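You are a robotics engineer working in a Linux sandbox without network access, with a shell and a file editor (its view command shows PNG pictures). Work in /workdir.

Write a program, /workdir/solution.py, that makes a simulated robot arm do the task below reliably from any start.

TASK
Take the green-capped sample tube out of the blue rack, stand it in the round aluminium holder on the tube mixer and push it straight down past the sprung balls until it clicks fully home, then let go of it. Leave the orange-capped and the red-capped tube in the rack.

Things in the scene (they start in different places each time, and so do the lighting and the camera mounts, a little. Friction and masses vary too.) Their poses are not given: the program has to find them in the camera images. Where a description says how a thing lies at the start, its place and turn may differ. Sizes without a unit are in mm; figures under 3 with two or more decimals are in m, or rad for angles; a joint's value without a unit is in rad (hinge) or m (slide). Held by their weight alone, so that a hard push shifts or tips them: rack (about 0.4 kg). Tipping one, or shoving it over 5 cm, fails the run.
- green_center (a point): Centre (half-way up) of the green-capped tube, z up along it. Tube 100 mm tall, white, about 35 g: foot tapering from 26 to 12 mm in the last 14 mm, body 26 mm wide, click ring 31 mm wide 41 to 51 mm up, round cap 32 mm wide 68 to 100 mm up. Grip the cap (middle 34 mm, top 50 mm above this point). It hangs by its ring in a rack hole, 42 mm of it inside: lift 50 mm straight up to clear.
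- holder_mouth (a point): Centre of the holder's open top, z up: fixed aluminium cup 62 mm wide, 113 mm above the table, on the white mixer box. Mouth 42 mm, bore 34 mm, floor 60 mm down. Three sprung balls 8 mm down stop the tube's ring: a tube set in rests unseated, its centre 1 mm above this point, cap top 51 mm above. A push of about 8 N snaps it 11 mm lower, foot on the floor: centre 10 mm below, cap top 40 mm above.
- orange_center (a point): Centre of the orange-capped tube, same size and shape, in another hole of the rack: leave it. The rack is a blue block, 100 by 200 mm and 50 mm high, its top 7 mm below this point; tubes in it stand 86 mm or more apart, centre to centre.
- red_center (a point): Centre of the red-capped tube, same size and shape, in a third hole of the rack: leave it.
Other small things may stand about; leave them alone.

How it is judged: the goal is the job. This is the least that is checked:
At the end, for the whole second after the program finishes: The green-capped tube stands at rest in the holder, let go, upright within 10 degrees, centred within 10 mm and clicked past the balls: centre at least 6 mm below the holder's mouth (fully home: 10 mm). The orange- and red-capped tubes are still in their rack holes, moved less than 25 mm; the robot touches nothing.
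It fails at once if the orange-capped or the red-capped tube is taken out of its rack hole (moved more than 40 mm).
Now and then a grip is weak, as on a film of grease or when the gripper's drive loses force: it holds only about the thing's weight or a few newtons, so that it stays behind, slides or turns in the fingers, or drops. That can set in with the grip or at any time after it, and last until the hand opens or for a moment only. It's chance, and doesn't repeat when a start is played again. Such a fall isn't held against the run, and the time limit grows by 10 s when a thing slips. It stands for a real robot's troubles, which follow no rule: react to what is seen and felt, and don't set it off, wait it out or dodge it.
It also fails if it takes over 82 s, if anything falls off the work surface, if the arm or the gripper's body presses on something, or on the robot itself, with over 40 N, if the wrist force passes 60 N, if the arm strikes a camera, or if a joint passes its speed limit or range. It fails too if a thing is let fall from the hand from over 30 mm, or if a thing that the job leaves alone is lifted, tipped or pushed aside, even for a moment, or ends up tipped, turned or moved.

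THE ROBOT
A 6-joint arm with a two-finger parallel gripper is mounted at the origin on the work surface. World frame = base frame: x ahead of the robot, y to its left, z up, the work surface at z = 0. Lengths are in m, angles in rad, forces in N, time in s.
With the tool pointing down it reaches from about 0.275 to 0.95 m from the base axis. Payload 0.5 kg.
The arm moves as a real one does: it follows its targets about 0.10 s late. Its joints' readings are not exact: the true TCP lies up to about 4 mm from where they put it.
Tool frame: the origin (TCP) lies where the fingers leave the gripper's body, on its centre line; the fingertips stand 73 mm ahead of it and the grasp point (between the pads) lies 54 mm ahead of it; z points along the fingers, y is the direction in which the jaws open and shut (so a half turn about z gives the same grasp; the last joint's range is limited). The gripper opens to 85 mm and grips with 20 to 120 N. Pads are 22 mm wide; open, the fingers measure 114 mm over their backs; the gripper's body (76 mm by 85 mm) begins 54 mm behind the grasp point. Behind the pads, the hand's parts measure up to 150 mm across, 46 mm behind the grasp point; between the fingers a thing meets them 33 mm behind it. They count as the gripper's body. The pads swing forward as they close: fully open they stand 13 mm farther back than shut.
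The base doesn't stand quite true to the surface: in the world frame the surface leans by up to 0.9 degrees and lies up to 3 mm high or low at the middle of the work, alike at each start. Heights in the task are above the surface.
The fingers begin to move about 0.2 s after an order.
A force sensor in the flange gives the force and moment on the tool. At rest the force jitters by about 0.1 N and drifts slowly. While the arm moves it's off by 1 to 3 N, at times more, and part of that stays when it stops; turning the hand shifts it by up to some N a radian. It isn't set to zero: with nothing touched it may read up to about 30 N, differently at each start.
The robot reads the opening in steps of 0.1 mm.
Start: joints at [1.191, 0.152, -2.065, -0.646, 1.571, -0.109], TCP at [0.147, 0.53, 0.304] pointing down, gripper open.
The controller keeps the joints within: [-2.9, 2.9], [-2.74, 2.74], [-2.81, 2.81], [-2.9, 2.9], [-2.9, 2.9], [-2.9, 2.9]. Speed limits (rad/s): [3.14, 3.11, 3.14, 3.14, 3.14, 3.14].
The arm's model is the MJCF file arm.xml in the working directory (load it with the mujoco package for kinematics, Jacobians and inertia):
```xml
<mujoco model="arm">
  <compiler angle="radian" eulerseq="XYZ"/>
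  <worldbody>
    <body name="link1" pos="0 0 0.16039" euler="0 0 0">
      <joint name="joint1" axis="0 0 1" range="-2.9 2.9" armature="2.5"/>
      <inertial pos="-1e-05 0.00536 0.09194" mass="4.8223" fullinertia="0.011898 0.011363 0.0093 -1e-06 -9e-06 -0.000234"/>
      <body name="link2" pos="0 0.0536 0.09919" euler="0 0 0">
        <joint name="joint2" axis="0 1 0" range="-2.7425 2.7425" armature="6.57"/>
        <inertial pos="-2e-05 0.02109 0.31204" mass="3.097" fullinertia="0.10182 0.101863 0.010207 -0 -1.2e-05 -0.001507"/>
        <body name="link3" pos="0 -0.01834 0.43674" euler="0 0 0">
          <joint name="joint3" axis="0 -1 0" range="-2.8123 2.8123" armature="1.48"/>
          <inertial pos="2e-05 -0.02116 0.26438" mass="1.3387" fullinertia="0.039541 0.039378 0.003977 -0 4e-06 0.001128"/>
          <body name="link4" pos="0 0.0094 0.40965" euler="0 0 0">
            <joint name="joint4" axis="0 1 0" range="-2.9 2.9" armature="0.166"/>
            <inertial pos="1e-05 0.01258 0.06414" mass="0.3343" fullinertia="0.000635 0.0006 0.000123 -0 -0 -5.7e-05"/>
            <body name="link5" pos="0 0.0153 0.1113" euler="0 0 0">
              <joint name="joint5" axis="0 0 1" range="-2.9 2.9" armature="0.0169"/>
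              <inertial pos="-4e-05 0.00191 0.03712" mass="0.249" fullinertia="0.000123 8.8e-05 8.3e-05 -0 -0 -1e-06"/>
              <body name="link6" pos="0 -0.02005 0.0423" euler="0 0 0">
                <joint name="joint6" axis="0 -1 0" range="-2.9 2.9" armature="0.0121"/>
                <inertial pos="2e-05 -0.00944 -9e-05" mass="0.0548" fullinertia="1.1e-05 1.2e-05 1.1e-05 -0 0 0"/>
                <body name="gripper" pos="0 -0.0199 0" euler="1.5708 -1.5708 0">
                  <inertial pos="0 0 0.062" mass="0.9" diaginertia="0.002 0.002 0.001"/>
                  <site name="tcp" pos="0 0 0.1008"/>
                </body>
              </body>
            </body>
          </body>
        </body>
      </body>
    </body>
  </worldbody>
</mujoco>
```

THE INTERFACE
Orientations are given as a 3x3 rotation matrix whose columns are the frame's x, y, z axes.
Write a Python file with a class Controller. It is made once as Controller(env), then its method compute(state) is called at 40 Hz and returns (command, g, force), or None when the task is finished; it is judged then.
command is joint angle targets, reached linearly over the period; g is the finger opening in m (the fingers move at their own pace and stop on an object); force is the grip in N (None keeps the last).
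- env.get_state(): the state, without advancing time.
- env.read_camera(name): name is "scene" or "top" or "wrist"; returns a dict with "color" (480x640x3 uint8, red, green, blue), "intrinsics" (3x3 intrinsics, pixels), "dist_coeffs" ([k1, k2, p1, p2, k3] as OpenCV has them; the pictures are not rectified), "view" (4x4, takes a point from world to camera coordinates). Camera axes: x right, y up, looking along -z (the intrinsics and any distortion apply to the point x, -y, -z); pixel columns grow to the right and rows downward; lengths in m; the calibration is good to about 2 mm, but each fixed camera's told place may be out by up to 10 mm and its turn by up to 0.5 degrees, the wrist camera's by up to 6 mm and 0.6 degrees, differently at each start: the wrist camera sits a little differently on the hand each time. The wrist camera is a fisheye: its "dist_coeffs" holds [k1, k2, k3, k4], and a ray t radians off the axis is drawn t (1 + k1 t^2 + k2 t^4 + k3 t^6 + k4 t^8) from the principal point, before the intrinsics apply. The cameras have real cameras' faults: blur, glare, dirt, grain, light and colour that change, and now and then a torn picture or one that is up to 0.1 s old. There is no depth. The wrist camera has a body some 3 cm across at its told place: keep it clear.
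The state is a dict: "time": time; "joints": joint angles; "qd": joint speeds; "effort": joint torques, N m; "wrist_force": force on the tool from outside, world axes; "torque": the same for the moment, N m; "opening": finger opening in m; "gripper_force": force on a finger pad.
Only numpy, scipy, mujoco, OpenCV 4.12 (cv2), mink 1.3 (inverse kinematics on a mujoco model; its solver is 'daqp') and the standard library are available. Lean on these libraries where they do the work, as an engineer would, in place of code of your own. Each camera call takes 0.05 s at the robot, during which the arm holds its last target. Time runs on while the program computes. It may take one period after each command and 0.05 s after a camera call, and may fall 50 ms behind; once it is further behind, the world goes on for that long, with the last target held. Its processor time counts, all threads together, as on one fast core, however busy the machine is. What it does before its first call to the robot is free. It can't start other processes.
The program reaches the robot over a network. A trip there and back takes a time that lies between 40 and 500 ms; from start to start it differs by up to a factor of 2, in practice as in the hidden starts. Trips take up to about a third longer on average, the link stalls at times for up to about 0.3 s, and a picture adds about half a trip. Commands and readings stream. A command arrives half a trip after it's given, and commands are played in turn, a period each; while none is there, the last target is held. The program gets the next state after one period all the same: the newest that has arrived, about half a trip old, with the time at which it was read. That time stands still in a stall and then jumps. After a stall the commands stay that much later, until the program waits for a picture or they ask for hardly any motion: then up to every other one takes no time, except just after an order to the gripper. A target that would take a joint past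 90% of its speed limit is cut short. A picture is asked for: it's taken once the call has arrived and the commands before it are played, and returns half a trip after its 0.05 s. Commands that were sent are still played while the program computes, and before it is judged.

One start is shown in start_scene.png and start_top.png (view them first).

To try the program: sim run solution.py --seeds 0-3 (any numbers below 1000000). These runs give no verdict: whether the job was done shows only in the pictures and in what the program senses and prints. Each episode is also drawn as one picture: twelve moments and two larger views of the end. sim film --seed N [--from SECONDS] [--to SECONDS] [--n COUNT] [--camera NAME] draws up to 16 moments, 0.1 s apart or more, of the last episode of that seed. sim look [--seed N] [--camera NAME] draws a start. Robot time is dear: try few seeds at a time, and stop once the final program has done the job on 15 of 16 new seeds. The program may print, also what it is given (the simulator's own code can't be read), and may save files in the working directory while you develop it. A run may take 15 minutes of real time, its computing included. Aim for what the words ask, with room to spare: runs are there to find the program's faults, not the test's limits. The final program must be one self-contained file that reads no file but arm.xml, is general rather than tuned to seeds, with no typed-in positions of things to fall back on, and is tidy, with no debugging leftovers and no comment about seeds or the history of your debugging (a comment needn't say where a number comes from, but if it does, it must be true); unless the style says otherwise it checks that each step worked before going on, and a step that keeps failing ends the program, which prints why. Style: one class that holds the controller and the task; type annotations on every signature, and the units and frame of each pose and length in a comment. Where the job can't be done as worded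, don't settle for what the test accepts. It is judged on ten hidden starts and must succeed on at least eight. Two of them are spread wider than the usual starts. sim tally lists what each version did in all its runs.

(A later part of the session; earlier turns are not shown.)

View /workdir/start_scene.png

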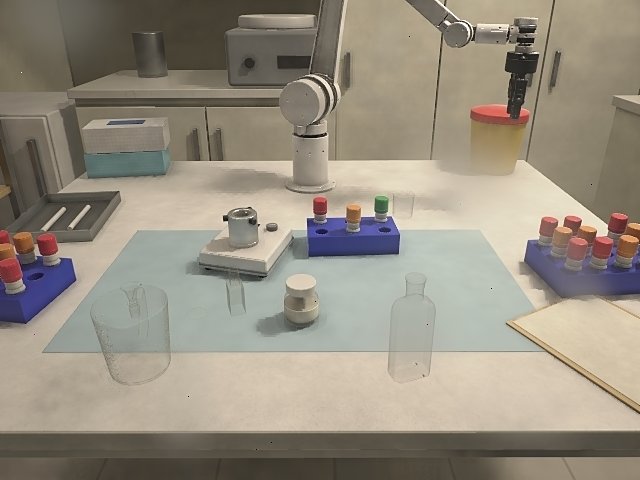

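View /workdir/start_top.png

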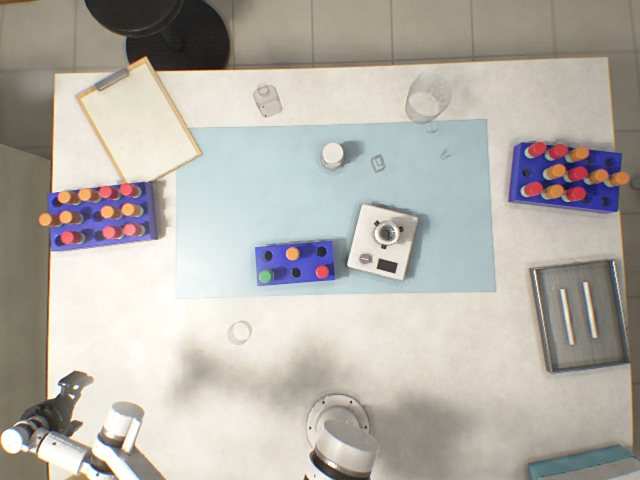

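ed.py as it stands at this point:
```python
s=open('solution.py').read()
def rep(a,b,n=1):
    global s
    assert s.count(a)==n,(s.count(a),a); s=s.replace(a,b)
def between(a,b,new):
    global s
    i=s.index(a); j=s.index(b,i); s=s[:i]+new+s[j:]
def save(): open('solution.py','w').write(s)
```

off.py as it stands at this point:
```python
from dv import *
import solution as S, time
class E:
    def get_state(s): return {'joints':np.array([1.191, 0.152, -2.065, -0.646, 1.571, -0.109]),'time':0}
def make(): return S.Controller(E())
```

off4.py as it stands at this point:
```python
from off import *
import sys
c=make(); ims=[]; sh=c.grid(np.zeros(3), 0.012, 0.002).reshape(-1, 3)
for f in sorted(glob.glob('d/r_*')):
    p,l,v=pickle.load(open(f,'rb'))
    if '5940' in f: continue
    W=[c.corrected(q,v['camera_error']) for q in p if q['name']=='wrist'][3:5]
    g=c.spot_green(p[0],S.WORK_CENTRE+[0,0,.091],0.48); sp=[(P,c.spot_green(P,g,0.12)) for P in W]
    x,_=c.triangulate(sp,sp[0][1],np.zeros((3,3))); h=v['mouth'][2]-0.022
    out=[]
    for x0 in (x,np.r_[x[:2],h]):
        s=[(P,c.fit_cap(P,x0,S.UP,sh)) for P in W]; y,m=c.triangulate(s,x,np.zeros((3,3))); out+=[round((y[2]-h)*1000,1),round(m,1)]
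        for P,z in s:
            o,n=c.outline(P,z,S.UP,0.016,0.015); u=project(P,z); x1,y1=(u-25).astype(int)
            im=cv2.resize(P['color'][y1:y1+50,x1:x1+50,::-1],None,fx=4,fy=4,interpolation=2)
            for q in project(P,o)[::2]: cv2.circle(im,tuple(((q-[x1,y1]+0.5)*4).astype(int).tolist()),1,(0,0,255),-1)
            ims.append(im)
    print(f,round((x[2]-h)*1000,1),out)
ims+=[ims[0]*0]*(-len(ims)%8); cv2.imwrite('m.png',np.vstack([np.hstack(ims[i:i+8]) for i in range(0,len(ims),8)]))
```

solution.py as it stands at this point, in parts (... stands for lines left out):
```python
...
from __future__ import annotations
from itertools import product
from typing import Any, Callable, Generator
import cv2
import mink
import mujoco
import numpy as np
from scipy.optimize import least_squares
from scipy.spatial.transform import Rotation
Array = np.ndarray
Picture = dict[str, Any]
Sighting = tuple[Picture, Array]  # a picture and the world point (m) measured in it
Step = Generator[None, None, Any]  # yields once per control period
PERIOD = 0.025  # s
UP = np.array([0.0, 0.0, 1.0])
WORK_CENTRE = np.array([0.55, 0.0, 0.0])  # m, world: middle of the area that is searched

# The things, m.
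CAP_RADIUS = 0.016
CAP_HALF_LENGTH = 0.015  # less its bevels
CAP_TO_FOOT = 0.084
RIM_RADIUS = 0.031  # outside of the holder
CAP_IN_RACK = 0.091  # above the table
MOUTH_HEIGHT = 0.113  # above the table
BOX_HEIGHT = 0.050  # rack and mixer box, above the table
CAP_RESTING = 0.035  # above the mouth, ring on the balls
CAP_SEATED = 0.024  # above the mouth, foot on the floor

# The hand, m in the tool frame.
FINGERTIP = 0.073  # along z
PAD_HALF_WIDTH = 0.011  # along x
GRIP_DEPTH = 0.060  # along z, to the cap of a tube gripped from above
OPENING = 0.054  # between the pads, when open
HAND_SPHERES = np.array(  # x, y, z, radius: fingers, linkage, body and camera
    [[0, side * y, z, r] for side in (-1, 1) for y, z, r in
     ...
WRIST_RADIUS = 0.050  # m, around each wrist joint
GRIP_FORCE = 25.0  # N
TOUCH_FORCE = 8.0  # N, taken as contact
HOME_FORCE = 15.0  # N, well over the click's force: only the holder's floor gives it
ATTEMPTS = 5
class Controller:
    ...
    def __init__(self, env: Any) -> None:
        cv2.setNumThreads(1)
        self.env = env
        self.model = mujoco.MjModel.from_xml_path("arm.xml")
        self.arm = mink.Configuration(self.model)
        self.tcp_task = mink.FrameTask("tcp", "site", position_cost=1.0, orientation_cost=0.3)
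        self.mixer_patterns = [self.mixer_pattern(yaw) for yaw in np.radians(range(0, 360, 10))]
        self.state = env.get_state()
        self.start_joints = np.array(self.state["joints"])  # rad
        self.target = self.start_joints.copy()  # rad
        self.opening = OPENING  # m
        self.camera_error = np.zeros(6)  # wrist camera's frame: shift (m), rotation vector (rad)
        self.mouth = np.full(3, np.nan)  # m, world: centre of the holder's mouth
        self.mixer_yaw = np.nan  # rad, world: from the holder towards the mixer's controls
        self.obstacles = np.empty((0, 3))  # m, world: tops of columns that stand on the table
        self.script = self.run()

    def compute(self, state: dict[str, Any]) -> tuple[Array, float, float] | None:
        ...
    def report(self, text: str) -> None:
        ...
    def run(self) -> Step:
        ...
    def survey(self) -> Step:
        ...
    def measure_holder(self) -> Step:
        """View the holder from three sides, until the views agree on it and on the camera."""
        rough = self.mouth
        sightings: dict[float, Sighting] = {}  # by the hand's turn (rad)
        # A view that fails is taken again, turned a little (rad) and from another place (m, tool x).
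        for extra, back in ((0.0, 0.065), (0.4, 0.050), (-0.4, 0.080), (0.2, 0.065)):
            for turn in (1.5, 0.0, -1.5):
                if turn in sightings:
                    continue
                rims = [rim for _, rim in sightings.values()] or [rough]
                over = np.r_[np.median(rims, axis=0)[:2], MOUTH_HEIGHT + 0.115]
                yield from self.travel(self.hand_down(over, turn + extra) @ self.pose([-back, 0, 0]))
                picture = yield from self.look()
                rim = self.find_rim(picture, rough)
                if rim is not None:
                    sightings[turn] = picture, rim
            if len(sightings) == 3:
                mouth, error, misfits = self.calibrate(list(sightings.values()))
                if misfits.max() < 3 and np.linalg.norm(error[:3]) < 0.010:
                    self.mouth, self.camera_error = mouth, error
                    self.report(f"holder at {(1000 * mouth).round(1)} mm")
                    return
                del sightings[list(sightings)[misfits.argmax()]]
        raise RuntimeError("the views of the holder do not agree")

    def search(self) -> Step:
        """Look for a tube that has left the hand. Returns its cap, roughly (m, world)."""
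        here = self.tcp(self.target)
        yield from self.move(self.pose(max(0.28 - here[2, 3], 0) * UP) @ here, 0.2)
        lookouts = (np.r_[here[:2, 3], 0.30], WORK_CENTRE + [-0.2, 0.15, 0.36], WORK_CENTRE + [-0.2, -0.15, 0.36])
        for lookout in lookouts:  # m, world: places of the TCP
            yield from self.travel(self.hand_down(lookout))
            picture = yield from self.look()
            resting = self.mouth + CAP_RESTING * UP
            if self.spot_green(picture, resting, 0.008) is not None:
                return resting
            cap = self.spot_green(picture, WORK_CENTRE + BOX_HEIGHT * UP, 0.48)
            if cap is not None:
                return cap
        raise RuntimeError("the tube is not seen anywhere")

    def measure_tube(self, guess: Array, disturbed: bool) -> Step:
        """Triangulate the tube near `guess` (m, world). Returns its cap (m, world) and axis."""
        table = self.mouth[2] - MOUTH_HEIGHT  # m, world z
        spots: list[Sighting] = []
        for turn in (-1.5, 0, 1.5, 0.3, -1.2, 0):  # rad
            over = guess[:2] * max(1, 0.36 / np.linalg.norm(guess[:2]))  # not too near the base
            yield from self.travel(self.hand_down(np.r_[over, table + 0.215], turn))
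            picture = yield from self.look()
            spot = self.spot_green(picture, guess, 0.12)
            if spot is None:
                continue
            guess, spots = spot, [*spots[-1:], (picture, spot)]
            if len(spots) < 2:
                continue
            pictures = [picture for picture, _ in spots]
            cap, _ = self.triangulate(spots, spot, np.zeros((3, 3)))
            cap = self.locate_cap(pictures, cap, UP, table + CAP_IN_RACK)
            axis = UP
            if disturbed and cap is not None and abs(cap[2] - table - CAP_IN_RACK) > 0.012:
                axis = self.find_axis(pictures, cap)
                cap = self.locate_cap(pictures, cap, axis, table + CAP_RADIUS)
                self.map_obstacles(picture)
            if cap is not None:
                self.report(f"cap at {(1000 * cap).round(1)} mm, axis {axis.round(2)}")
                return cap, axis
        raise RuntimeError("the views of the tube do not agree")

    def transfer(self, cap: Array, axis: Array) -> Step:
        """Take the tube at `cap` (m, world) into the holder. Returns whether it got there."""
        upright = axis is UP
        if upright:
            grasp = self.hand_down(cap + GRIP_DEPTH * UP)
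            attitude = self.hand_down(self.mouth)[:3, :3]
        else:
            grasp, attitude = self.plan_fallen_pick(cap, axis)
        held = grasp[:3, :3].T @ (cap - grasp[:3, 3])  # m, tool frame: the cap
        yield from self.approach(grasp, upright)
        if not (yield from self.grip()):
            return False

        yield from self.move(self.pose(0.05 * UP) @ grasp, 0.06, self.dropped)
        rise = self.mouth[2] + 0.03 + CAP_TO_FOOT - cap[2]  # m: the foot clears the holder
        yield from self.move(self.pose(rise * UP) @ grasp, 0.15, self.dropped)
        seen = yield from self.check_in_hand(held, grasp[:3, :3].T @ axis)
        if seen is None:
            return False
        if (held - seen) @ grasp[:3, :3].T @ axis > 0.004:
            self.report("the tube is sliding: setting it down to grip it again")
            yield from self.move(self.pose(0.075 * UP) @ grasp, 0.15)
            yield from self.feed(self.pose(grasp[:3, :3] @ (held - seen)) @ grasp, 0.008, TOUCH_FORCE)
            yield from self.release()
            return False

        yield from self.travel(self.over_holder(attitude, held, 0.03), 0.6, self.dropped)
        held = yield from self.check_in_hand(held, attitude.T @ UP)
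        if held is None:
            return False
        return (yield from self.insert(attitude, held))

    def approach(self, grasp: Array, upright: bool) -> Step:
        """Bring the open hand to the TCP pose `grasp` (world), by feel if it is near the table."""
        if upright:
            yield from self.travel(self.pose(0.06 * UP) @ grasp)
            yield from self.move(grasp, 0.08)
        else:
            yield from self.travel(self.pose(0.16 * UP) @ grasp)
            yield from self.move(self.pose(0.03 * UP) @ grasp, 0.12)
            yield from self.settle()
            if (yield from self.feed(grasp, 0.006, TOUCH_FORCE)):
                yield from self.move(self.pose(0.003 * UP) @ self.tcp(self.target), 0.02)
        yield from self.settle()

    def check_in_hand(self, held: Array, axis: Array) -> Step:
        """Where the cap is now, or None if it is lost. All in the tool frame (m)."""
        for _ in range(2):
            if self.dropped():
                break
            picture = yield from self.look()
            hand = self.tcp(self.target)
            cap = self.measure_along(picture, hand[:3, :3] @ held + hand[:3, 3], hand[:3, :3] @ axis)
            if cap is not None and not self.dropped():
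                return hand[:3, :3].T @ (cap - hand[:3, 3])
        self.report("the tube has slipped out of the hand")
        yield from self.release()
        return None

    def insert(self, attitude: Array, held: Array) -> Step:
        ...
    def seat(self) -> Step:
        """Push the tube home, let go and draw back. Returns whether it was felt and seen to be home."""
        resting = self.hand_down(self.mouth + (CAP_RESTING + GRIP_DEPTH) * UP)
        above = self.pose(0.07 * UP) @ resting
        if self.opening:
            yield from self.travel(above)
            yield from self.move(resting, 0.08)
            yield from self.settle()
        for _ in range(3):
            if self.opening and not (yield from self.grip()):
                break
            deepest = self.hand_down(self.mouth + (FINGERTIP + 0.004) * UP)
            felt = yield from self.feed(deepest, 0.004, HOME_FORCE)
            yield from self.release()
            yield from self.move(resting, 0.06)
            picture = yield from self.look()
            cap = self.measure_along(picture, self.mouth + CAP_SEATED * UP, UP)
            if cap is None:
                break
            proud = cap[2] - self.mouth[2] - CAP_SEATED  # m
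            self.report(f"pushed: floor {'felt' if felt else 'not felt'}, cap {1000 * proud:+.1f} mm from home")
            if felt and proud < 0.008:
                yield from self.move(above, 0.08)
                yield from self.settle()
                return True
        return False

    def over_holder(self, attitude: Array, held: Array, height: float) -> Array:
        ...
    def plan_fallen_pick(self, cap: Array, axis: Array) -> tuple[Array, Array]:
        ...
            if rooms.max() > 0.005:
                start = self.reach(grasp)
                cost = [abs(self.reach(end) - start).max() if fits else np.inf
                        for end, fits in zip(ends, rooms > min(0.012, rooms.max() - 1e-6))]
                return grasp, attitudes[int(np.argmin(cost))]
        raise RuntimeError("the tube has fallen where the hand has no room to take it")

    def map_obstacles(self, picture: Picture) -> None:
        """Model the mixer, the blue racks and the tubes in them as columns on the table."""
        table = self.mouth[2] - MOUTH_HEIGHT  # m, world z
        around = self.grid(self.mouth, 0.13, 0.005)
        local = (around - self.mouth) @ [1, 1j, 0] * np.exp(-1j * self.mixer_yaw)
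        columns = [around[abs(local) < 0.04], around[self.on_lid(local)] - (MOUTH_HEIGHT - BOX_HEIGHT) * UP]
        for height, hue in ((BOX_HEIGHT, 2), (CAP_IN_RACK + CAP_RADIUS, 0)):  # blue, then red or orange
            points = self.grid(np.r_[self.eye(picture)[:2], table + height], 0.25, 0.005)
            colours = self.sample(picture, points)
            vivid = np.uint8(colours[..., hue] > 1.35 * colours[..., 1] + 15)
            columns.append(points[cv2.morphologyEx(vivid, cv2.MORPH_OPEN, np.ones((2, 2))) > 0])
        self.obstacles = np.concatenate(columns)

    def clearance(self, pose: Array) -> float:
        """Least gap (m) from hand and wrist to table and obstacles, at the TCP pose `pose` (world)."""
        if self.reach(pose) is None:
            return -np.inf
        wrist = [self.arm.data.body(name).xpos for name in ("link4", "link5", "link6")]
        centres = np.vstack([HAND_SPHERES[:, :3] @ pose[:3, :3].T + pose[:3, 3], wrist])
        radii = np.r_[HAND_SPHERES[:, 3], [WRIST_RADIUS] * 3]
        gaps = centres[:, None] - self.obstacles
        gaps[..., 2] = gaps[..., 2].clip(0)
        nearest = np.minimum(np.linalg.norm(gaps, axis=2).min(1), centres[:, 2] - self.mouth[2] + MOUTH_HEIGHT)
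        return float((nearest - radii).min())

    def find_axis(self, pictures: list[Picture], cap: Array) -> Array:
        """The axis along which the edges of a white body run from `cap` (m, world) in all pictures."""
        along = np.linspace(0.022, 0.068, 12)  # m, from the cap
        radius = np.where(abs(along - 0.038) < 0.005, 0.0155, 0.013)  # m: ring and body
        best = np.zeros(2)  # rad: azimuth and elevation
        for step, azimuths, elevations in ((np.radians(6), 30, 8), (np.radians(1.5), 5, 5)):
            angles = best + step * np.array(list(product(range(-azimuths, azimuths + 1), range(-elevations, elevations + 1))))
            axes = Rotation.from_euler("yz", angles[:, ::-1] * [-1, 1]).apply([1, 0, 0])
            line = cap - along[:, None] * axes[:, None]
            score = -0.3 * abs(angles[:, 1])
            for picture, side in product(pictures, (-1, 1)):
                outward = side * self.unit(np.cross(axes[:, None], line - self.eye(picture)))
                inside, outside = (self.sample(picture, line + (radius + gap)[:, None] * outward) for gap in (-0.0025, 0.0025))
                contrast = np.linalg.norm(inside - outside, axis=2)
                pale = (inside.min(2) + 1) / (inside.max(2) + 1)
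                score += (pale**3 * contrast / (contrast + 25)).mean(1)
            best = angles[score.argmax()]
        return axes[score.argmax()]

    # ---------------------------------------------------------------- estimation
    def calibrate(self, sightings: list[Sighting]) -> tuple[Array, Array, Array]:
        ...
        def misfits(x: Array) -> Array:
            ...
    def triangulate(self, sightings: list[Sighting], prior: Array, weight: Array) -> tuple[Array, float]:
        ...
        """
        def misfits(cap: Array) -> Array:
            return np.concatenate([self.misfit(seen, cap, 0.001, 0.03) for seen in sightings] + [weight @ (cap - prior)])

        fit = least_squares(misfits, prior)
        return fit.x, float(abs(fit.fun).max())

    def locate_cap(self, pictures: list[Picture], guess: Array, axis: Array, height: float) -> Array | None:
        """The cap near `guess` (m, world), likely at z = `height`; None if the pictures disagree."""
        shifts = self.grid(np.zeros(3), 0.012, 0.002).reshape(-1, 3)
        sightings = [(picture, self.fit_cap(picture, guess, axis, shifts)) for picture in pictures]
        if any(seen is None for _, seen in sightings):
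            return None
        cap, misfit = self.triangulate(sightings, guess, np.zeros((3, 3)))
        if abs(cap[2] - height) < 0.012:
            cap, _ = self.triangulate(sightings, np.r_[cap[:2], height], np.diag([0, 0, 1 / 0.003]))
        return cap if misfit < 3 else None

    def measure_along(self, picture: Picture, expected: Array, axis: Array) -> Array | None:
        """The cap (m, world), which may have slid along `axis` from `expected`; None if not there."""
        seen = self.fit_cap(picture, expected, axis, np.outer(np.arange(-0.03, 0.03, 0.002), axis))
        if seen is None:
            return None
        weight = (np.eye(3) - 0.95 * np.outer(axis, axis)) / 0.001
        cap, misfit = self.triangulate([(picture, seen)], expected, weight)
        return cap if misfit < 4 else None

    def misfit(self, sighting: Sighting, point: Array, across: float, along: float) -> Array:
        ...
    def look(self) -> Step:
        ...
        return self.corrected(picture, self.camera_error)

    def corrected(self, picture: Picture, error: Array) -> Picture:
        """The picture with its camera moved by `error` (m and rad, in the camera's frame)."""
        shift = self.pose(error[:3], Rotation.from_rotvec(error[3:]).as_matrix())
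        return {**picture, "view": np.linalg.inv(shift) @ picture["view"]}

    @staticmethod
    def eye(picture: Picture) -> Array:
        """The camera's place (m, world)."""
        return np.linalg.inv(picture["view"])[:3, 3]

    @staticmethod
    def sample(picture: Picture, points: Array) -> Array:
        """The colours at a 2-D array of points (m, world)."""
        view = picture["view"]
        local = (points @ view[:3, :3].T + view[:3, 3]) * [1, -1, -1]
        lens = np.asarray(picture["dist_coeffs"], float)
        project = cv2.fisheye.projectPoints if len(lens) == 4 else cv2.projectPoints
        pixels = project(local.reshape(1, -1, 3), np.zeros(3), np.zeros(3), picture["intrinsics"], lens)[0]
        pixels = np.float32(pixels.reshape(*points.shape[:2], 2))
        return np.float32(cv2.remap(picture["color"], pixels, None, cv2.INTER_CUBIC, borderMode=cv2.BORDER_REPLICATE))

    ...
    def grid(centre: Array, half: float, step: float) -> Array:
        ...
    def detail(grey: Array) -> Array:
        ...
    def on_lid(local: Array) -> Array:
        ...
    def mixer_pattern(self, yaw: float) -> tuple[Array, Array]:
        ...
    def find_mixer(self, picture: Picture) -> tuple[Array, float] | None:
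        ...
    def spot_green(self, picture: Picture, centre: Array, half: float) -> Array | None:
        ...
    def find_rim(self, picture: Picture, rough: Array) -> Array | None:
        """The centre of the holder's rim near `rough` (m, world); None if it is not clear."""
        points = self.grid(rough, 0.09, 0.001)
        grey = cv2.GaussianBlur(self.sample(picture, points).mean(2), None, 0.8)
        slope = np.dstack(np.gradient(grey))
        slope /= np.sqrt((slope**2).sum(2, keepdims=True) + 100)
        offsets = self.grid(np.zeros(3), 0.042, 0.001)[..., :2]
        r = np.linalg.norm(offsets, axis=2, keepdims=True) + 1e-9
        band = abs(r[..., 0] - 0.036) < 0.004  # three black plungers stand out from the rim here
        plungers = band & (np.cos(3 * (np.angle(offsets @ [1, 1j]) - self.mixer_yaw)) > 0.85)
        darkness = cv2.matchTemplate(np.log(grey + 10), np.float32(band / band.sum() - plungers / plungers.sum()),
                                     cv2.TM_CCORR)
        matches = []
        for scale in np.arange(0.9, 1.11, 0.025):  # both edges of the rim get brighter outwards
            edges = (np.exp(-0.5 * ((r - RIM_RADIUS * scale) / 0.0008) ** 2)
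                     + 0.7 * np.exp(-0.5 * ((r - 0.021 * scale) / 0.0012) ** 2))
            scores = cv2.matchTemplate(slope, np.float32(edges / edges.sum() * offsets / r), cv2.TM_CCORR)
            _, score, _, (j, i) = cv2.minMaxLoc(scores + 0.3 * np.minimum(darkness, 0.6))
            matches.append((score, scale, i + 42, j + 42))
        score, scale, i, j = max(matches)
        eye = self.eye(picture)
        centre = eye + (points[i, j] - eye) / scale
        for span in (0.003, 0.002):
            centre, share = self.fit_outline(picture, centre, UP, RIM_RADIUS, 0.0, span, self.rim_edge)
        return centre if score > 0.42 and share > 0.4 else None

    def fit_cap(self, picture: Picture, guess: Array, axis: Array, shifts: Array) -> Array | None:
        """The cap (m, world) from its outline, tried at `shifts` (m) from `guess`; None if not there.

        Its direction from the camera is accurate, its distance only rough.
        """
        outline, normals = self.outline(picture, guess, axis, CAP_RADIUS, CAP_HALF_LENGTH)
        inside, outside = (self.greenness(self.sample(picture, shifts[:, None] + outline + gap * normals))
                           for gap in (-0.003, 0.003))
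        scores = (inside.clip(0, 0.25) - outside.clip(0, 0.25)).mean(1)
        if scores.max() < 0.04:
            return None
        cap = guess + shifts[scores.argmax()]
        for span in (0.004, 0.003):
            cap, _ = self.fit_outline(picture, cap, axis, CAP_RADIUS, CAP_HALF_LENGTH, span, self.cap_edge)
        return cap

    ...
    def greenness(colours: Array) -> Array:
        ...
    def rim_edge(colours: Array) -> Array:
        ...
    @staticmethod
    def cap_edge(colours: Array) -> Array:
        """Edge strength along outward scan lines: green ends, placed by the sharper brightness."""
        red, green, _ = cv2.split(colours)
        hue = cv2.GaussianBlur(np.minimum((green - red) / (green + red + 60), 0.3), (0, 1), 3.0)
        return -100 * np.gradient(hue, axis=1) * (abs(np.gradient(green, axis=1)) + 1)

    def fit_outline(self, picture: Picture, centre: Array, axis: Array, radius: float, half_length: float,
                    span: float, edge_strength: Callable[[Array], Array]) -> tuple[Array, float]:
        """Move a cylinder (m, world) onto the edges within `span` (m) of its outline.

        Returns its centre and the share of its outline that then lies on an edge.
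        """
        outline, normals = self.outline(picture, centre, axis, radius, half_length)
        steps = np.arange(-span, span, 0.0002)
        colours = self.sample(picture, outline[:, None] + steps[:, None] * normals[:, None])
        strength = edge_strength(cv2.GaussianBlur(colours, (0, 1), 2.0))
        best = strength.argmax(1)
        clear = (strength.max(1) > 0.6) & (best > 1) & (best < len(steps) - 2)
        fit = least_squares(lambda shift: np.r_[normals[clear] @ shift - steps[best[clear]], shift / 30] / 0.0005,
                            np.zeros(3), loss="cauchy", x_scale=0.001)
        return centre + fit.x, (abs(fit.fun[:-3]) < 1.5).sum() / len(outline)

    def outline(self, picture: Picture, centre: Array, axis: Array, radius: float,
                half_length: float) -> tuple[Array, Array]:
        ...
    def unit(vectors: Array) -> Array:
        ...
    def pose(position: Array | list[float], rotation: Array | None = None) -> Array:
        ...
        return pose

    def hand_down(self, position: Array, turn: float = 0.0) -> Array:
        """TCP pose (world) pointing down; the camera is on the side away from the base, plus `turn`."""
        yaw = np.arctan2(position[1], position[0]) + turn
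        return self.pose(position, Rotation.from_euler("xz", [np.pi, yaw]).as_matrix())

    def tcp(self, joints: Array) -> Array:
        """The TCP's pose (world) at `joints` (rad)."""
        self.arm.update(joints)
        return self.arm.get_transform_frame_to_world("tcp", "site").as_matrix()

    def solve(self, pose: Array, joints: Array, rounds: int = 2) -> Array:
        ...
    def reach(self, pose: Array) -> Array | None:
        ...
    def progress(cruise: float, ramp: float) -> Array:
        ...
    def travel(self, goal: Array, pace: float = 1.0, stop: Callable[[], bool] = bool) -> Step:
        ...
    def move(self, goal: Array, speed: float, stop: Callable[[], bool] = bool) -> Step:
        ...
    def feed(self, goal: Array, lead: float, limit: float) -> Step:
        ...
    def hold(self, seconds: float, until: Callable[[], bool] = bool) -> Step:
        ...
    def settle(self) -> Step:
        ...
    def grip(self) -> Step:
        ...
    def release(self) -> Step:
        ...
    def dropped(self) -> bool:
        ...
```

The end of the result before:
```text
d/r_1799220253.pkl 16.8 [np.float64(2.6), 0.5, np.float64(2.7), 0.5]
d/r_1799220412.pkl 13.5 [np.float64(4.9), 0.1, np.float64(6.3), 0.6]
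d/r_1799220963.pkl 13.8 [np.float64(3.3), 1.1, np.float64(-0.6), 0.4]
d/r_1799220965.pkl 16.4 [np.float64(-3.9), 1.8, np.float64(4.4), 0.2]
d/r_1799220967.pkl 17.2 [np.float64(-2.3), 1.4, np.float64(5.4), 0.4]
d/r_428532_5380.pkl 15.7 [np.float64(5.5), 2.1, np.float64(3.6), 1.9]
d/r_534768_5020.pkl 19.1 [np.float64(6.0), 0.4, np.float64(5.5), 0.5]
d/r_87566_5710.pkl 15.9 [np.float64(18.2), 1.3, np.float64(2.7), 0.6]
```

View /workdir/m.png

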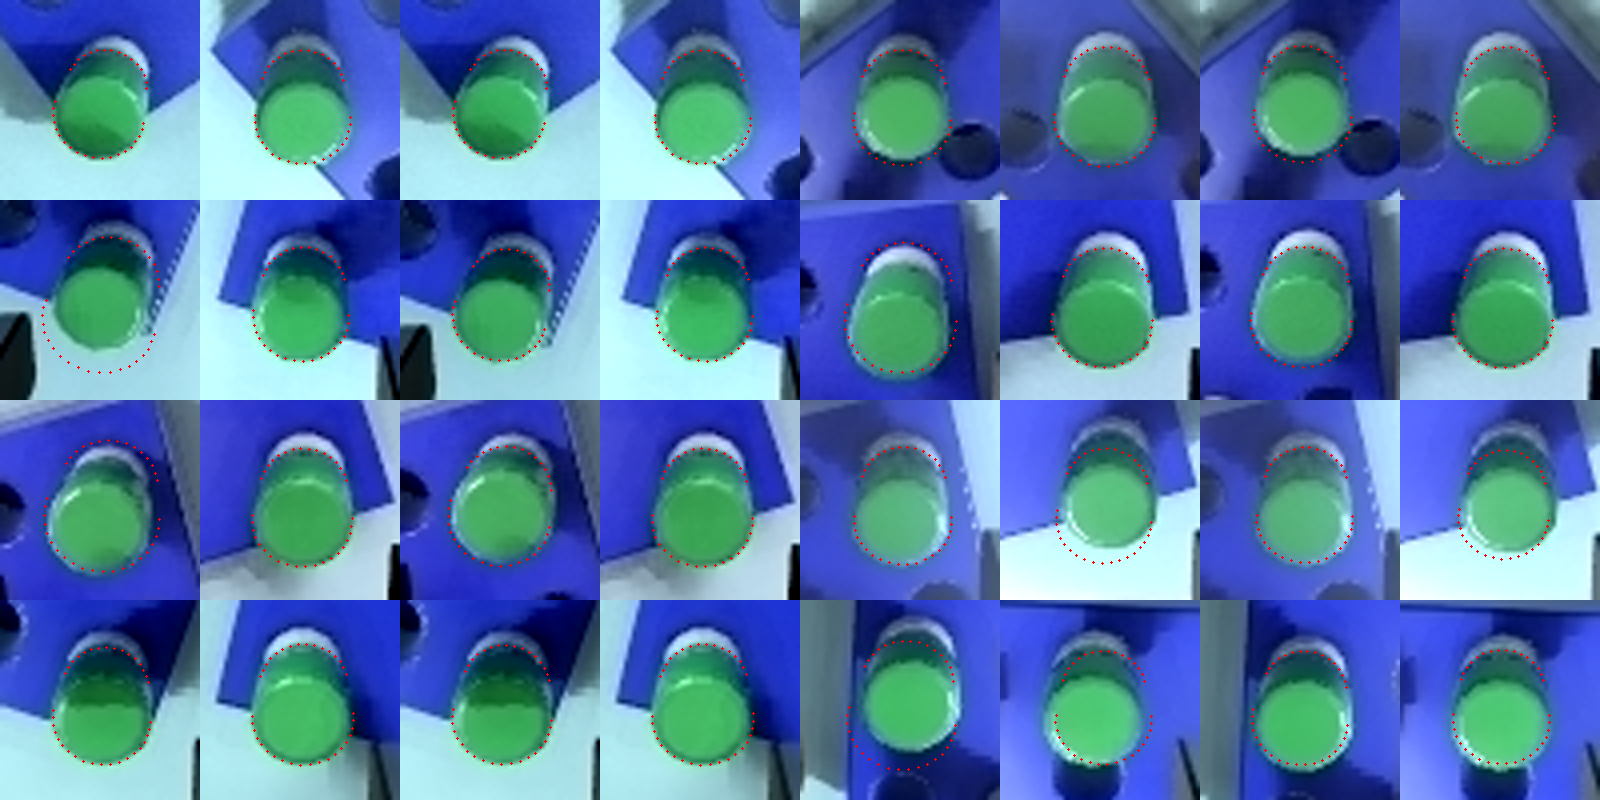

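```bash
cd /workdir; python - <<'E'
from ed import *
between("        inside, outside = (self.greenness(","\n    @staticmethod\n    def greenness",'''        inside, outside = (self.sample(picture, shifts[:, None] + outline + gap * normals) for gap in (-0.003, 0.003))
        green, hue = ((cue(inside).clip(0, 0.25) - cue(outside).clip(0, 0.25)).mean(1) for cue in (self.greenness, self.hue))
        if green.max() < 0.04:
            return None
        cap, eye = guess + shifts[(0.5 * green + hue).argmax()], self.eye(picture)
        for span in (0.005, 0.004, 0.003):
            fitted, _ = self.fit_outline(picture, cap, axis, CAP_RADIUS, CAP_HALF_LENGTH, span, self.cap_edge)
            cap = eye + self.unit(fitted - eye) * np.linalg.norm(cap - eye)
        return cap
''')
rep("Its direction from the camera is accurate, its distance only rough.","Only its direction from the camera is measured, not its distance.")
between('    @staticmethod\n    def cap_edge','    def fit_outline','''    def cap_edge(self, colours: Array) -> Array:
        """Edge strength along outward scan lines: green ends, placed by the sharper brightness."""
        hue = cv2.GaussianBlur(np.minimum(self.hue(colours), 0.3), (0, 1), 3.0)
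        return -100 * np.gradient(hue, axis=1) * (abs(np.gradient(colours[..., 1], axis=1)) + 1)

''')
rep('''    @staticmethod
    def rim_edge''','''    @staticmethod
    def hue(colours: Array) -> Array:
        """Green against red: less telling than greenness, but the rack's blue does not bleed into it."""
        red, green, _ = cv2.split(colours)
        return (green - red) / (green + red + 60)

    @staticmethod
    def rim_edge''')
between("    def locate_cap(","    def measure_along(",'''    def locate_cap(self, pictures: list[Picture], cap: Array, axis: Array) -> Array | None:
        """Refine `cap` (m, world) from its outline in each picture; None if they disagree."""
        shifts = self.grid(np.zeros(3), 0.012, 0.002).reshape(-1, 3)
        for _ in range(2):
            sightings = [(picture, self.fit_cap(picture, cap, axis, shifts)) for picture in pictures]
            if any(seen is None for _, seen in sightings):
                return None
            cap, misfit = self.triangulate(sightings, cap, np.zeros((3, 3)))
        return cap if misfit < 3 else None

''')
between("    def search(","    def transfer(",'''    def search(self) -> Step:
        """Look for a tube that has left the hand. Returns its cap, roughly (m, world)."""
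        here = self.tcp(self.target)
        yield from self.move(self.pose(max(0.27 - here[2, 3], 0) * UP) @ here, 0.25)
        lookouts = (np.r_[here[:2, 3], 0.28], WORK_CENTRE + [-0.2, 0.15, 0.36], WORK_CENTRE + [-0.2, -0.15, 0.36])
        for lookout in lookouts:  # m, world: places of the TCP
            yield from self.travel(self.hand_down(self.within_reach(lookout)))
            picture = yield from self.look()
            resting = self.mouth + CAP_RESTING * UP
            if self.spot_green(picture, resting, 0.008) is not None:
                return resting
            cap = self.spot_green(picture, WORK_CENTRE + BOX_HEIGHT * UP, 0.48)
            if cap is not None:
                return cap
        raise RuntimeError("the tube is not seen anywhere")

    def measure_tube(self, guess: Array, disturbed: bool) -> Step:
        """Triangulate the tube near `guess` (m, world). Returns its cap (m, world) and axis."""
        for turn in (0.0, 0.7, -0.7, 0.3):  # rad
            over = self.hand_down(np.r_[guess[:2], self.table + 0.215], turn)
            behind = self.within_reach(over[:3, 3] - 0.07 * over[:3, 0])  # puts the camera overhead
            places = [behind + side * 0.06 * over[:3, 1] for side in (-1, 1)]  # m, world
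            here = self.tcp(self.target)[:3, 3]
            pictures = []
            for place in sorted(places, key=lambda place: np.linalg.norm(place - here)):
                yield from self.travel(self.pose(place, over[:3, :3]))
                pictures.append((yield from self.look()))
            spots = [(picture, self.spot_green(picture, guess, 0.12)) for picture in pictures]
            if any(spot is None for _, spot in spots):
                continue
            guess = self.triangulate(spots, guess, np.zeros((3, 3)))[0] - 0.012 * UP  # its top is greenest
            self.map_rack(pictures)
            cap, axis = self.locate_cap(pictures, guess, UP), UP
            if disturbed and cap is not None and cap[2] < self.table + CAP_IN_RACK - 0.012:
                axis = self.find_axis(pictures, cap)
                cap = self.locate_cap(pictures, cap, axis)
            if cap is None:
                continue
            height = self.table + (CAP_IN_RACK if axis is UP else CAP_RADIUS)  # m, in the rack or on the table
            if abs(cap[2] - height) < 0.012:
                cap[2] = (cap[2] + 2 * height) / 3
            elif axis is UP:
                continue
            if axis is not UP:
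                self.map_clutter(pictures, over[:3, 0], cap, axis)
            self.report(f"cap at {(1000 * cap).round(1)} mm, axis {axis.round(2)}")
            return cap, axis
        raise RuntimeError("the views of the tube do not agree")

''')
between("    def map_obstacles(","    def clearance(",'''    def map_mixer(self) -> None:
        """Add the mixer's box and holder to the fixtures."""
        around = self.grid(self.mouth, 0.13, 0.005)
        local = (around - self.mouth) @ [1, 1j, 0] * np.exp(-1j * self.mixer_yaw)
        lid = around[self.on_lid(local)] - (MOUTH_HEIGHT - BOX_HEIGHT) * UP
        self.fixtures = np.vstack([self.fixtures, around[abs(local) < 0.04], lid])

    def map_rack(self, pictures: list[Picture]) -> None:
        """Add the blue rack and the red and orange caps to the fixtures, where all pictures show them."""
        for height, channel in ((BOX_HEIGHT, 2), (CAP_IN_RACK + CAP_RADIUS, 0)):  # m, and blue or red
            points = self.grid(np.r_[self.eye(pictures[0])[:2], self.table + height], 0.25, 0.005)
            colours = np.array([self.sample(picture, points) for picture in pictures])
            vivid = np.uint8((colours[..., channel] > 1.25 * colours[..., 1] + 15).all(0))
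            self.fixtures = np.vstack([self.fixtures, points[cv2.morphologyEx(vivid, cv2.MORPH_OPEN, np.ones((2, 2))) > 0]])

    def map_clutter(self, pictures: list[Picture], ahead: Array, cap: Array, axis: Array) -> None:
        """Find whatever else stands near the tube (m, world), by stereo between two side-by-side pictures.

        `ahead` is the direction away from the hand, which hides what lies behind the camera.
        """
        left, right = map(self.eye, pictures)
        baseline = (right - left) * [1, 1, 0]
        floor = self.table - 0.01  # m, world z: the plane on which the pictures are laid over each other
        step = 0.002  # m
        points = (np.r_[(left + right)[:2] / 2, floor] + np.arange(-190, 160)[:, None] * step * self.unit(baseline)
                  + np.arange(-50, 140)[:, None, None] * step * ahead)
        matcher = cv2.StereoSGBM_create(0, 48, 5, P1=200, P2=1600, disp12MaxDiff=1, uniquenessRatio=15,
                                        speckleWindowSize=60, speckleRange=1, mode=cv2.STEREO_SGBM_MODE_HH)
        disparity = matcher.compute(*(np.uint8(self.sample(picture, points)) for picture in pictures)) / 16 * step
        found = (points + (disparity / (np.linalg.norm(baseline) + disparity))[..., None] * (left - points)).reshape(-1, 3)
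        on_tube = cap + np.outer(((found - cap) @ axis).clip(-CAP_TO_FOOT, CAP_RADIUS), axis)
        found = found[(found[:, 2] > self.table + 0.055) & (np.linalg.norm(found - on_tube, axis=1) > 0.03)]
        self.clutter = np.unique((found / 0.005).round(), axis=0) * 0.005

''')
rep("gaps = centres[:, None] - self.obstacles","gaps = centres[:, None] - np.vstack([self.fixtures, self.clutter])")
rep("centres[:, 2] - self.mouth[2] + MOUTH_HEIGHT)","centres[:, 2] - self.table)")
rep('''        self.obstacles = np.empty((0, 3))  # m, world: tops of columns that stand on the table
''','''        self.table = np.nan  # m, world z of the work surface
        self.fixtures = np.empty((0, 3))  # m, world: points on top of the mixer, the rack and its tubes
        self.clutter = np.empty((0, 3))  # m, world: points on other things near a fallen tube
''')
rep('''                    self.mouth, self.camera_error = mouth, error
''','''                    self.mouth, self.table, self.camera_error = mouth, mouth[2] - MOUTH_HEIGHT, error
                    self.map_mixer()
''')
rep('''            best = angles[score.argmax()]
        return axes[score.argmax()]
''','''            best = angles[score.argmax()]
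        axis = axes[score.argmax()]
        return axis if abs(axis[2]) > 0.25 else self.unit(axis * [1, 1, 0])  # propped up, or lying flat
''')
rep('''    def tcp(self''','''    @staticmethod
    def within_reach(position: Array) -> Array:
        """`position` (m, world), moved outwards if it is too near the base for the TCP."""
        return np.r_[position[:2] * max(1, 0.34 / np.linalg.norm(position[:2])), position[2]]

    def tcp(self''')
between("    def approach(","    def check_in_hand",'''    def approach(self, grasp: Array, upright: bool) -> Step:
        """Bring the open hand to the TCP pose `grasp` (world). Returns whether it got there."""
        if upright:
            yield from self.travel(self.pose(0.06 * UP) @ grasp)
            yield from self.move(grasp, 0.08)
        else:  # among things on the table, by feel
            yield from self.travel(self.pose(0.16 * UP) @ grasp)
            yield from self.move(self.pose(0.075 * UP) @ grasp, 0.15)
            yield from self.settle()
            if (yield from self.feed(grasp, 0.008, TOUCH_FORCE)):
                touched = self.tcp(self.target)
                if touched[2, 3] - grasp[2, 3] > 0.006:
                    self.report("something is in the hand's way")
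                    return False
                yield from self.move(self.pose(0.002 * UP) @ touched, 0.02)
        yield from self.settle()
        return True

''')
rep('''        yield from self.approach(grasp, upright)
        if not (yield from self.grip()):
''','''        if not ((yield from self.approach(grasp, upright)) and (yield from self.grip())):
''')
save()
E
cat > off4.py <<'E'
from off import *
import sys
c=make(); ims=[]; sh=c.grid(np.zeros(3), 0.012, 0.002).reshape(-1, 3)
for f in sorted(glob.glob(sys.argv[1])):
    p,l,v=pickle.load(open(f,'rb'))
    if '5940' in f: continue
    W=[c.corrected(q,v['camera_error']) for q in p if q['name']=='wrist'][3:5]
    g=c.spot_green(p[0],S.WORK_CENTRE+[0,0,.091],0.48); sp=[(P,c.spot_green(P,g,0.12)) for P in W]
    x,_=c.triangulate(sp,sp[0][1],np.zeros((3,3))); h=v['mouth'][2]-0.022
    y=c.locate_cap(W,x-0.012*S.UP,S.UP)
    for P in W:
            z=c.fit_cap(P,y,S.UP,sh)
            o,n=c.outline(P,z,S.UP,0.016,0.015); u=project(P,z); x1,y1=(u-25).astype(int)
            im=cv2.resize(P['color'][y1:y1+50,x1:x1+50,::-1],None,fx=4,fy=4,interpolation=2)
            for q in project(P,o)[::2]: cv2.circle(im,tuple(((q-[x1,y1]+0.5)*4).astype(int).tolist()),1,(0,0,255),-1)
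            ims.append(im)
    print(f,round((x[2]-h)*1000,1),round((y[2]-h)*1000,1))
ims+=[ims[0]*0]*(-len(ims)%8); cv2.imwrite('m.png',np.vstack([np.hstack(ims[i:i+8]) for i in range(0,len(ims),8)]))
E
python off4.py 'd/r_*'; head -9 off1.py > off1b.py; python off1b.py
```

View /workdir/m.png

```text
d/r_1799220253.pkl 16.8 2.8
d/r_1799220412.pkl 13.5 4.8
d/r_1799220963.pkl 13.8 -1.0
d/r_1799220965.pkl 16.4 3.8
d/r_1799220967.pkl 17.2 5.8
d/r_428532_5380.pkl 15.7 1.8
d/r_534768_5020.pkl 19.1 5.3
d/r_87566_5710.pkl 15.9 5.8
15.6 [-0.0542  0.2055  3.119 ] None 0.013794660568237305
17.6 [-0.0991  0.4891  2.8317] None 0.010399818420410156
20.8 [-0.1113  0.5531  3.0978] None 0.01015782356262207
23.0 [-0.1005  0.4882  3.18  ] None 0.009728431701660156
26.6 [-0.1058  0.5012  3.5989] [-0.1805  0.5121 21.2022] 0.009515047073364258
34.6 [-0.1082  0.5082  3.5383] [-0.0311  0.201  -1.0146] 0.010654926300048828
36.5 [-0.18    0.8334  8.5469] [-0.1629  0.8553  3.1113] 0.011949300765991211
38.6 [  0.0225   0.7215 -29.0685] [-0.1235  0.6194  2.55  ] 0.009291648864746094
14.4 [-0.0082 -0.0455  1.5543] None 0.009912490844726562
16.2 [-0.0099  0.4237  0.6363] None 0.00955653190612793
19.4 [-0.01    0.5305  1.21  ] None 0.008920907974243164
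21.3 [-0.0092  0.5071  1.2601] None 0.010474205017089844
24.8 [-0.0114  0.5494  1.5286] [-0.0841  0.4727 19.2064] 0.010458230972290039
32.1 [-0.0145  0.5196  1.7439] [-0.0033  0.2847 -0.7685] 0.011305093765258789
33.9 [-0.0282  0.9322  6.4822] [-0.0158  1.0008  3.0914] 0.008965015411376953
35.8 [  0.166    1.1048 -30.7086] [-0.0082  1.4622  3.8196] 0.011089563369750977
```

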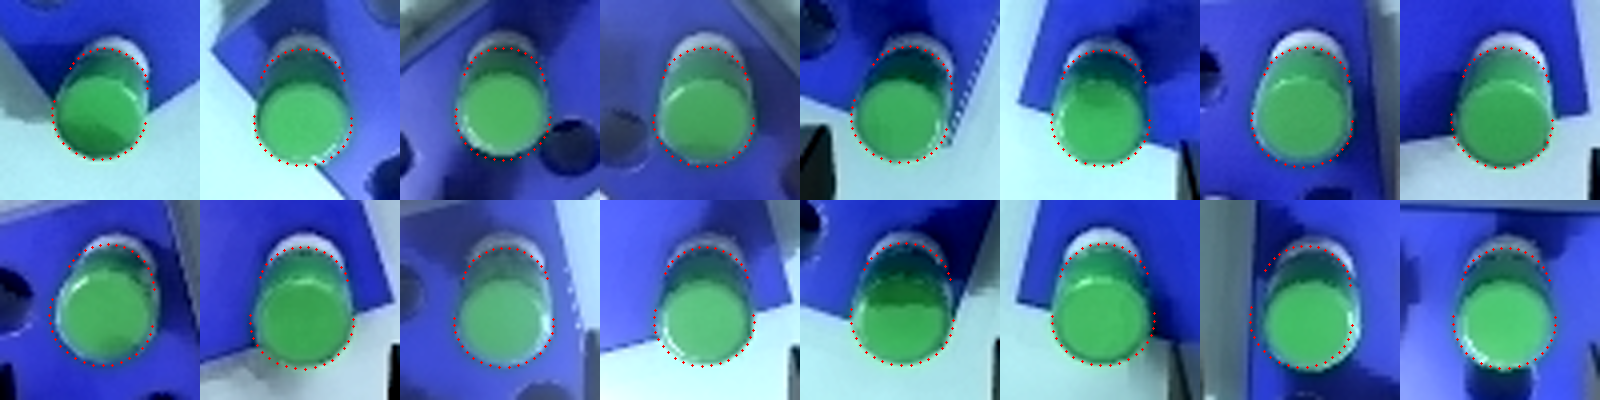

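```bash
cd /workdir; python - <<'E'
from ed import *
rep("RIM_RADIUS = 0.031  # outside of the holder\n","RIM_RADIUS = 0.031  # outside of the holder\nRIM_BEVEL = 0.002  # the rim's outer edge lies about this far below the mouth\n")
rep("return centre if score > 0.42","return centre + RIM_BEVEL * UP if score > 0.42")
rep("cap[2] = (cap[2] + 2 * height) / 3","cap[2] = (cap[2] + height) / 2")
rep("proud < 0.008","proud < 0.006")
rep("(FINGERTIP + 0.004) * UP","(FINGERTIP + 0.003) * UP")
save()
E
sed -i 's/def compute(s,st):\n        r=super/&/' wrap.txt
cat solution.py wrap.txt drop.txt > devdrop.py; sim run devdrop.py --seeds 47-50
```

```text
seed 47: ran (71.02 s, 0.6 s of it while the program computed)
  peaks (forces smoothed over 0.04 s; joint_speed as a share of its limit): {'wrist_N': 21.2, 'joint_speed': 0.61}
  printed:
    [ 8.1 s] holder at [ 579.8 -199.1  110.3] mm
    [11.8 s] cap at [586.8 327.3  89.9] mm, axis [0. 0. 1.]
    [17.1 s] the tube is sliding: setting it down to grip it again
    [27.3 s] cap at [588.  326.6  89.8] mm, axis [0. 0. 1.]
    forced drop at 0.51
    [34.7 s] the tube has slipped out of the hand
    [40.1 s] cap at [ 713.8 -102.7   15.1] mm, axis [ 0.1  -0.99 -0.  ]
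    [68.2 s] pushed: floor felt, cap -1.7 mm from home
    [69.5 s] done: the tube is home and let go
    d/r_58266_5860.pkl
seed 48: ran (60.13 s, 0.53 s of it while the program computed)
  peaks (forces smoothed over 0.04 s; joint_speed as a share of its limit): {'wrist_N': 22.83, 'joint_speed': 0.61}
  printed:
    [ 8.7 s] holder at [ 548.2 -144.7  111.9] mm
    [12.8 s] cap at [393.7 203.5  91.4] mm, axis [0. 0. 1.]
    forced drop at 0.28
    [20.2 s] the tube has slipped out of the hand
    [26.2 s] cap at [541.6 -21.6  14.2] mm, axis [ 0.38 -0.92 -0.  ]
    [57.1 s] pushed: floor felt, cap +2.3 mm from home
    [58.5 s] done: the tube is home and let go
    d/r_237844_5530.pkl
seed 49: ran (27.07 s, 0.55 s of it while the program computed)
  peaks (forces smoothed over 0.04 s; joint_speed as a share of its limit): {'wrist_N': 2.06, 'joint_speed': 0.61}
  printed:
    [ 8.6 s] holder at [ 548.7 -230.   112.8] mm
    [12.6 s] cap at [468.9  81.3  91.9] mm, axis [0. 0. 1.]
    forced drop at 0.2
    [19.5 s] the tube has slipped out of the hand
    [25.4 s] cap at [ 528.4 -132.    15.5] mm, axis [ 0.63 -0.78 -0.  ]
    [25.4 s] giving up: the tube has fallen where the hand has no room to take it
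    d/r_978701_5440.pkl
seed 50: ran (67.37 s, 0.5 s of it while the program computed)
  peaks (forces smoothed over 0.04 s; joint_speed as a share of its limit): {'wrist_N': 24.3, 'joint_speed': 0.6}
  printed:
    [ 8.7 s] holder at [ 506.8 -166.9  113.1] mm
    [12.8 s] cap at [527.1 208.6  92.7] mm, axis [0. 0. 1.]
    forced drop at 0.31
    [20.1 s] the tube has slipped out of the hand
    [26.2 s] cap at [558.2 -57.4  29.2] mm, axis [ 0.03 -1.    0.  ]
    [44.1 s] the foot has met the rim
    [47.5 s] the foot has met the rim
    [64.3 s] pushed: floor felt, cap +0.0 mm from home
    [65.8 s] done: the tube is home and let go
    d/r_120147_4960.pkl
seed 47 drawn, picture: /workdir/pics/film_20_47.png
seed 48 drawn, picture: /workdir/pics/film_20_48.png
seed 49 drawn, picture: /workdir/pics/film_20_49.png
seed 50 drawn, picture: /workdir/pics/film_20_50.png
4 run
```

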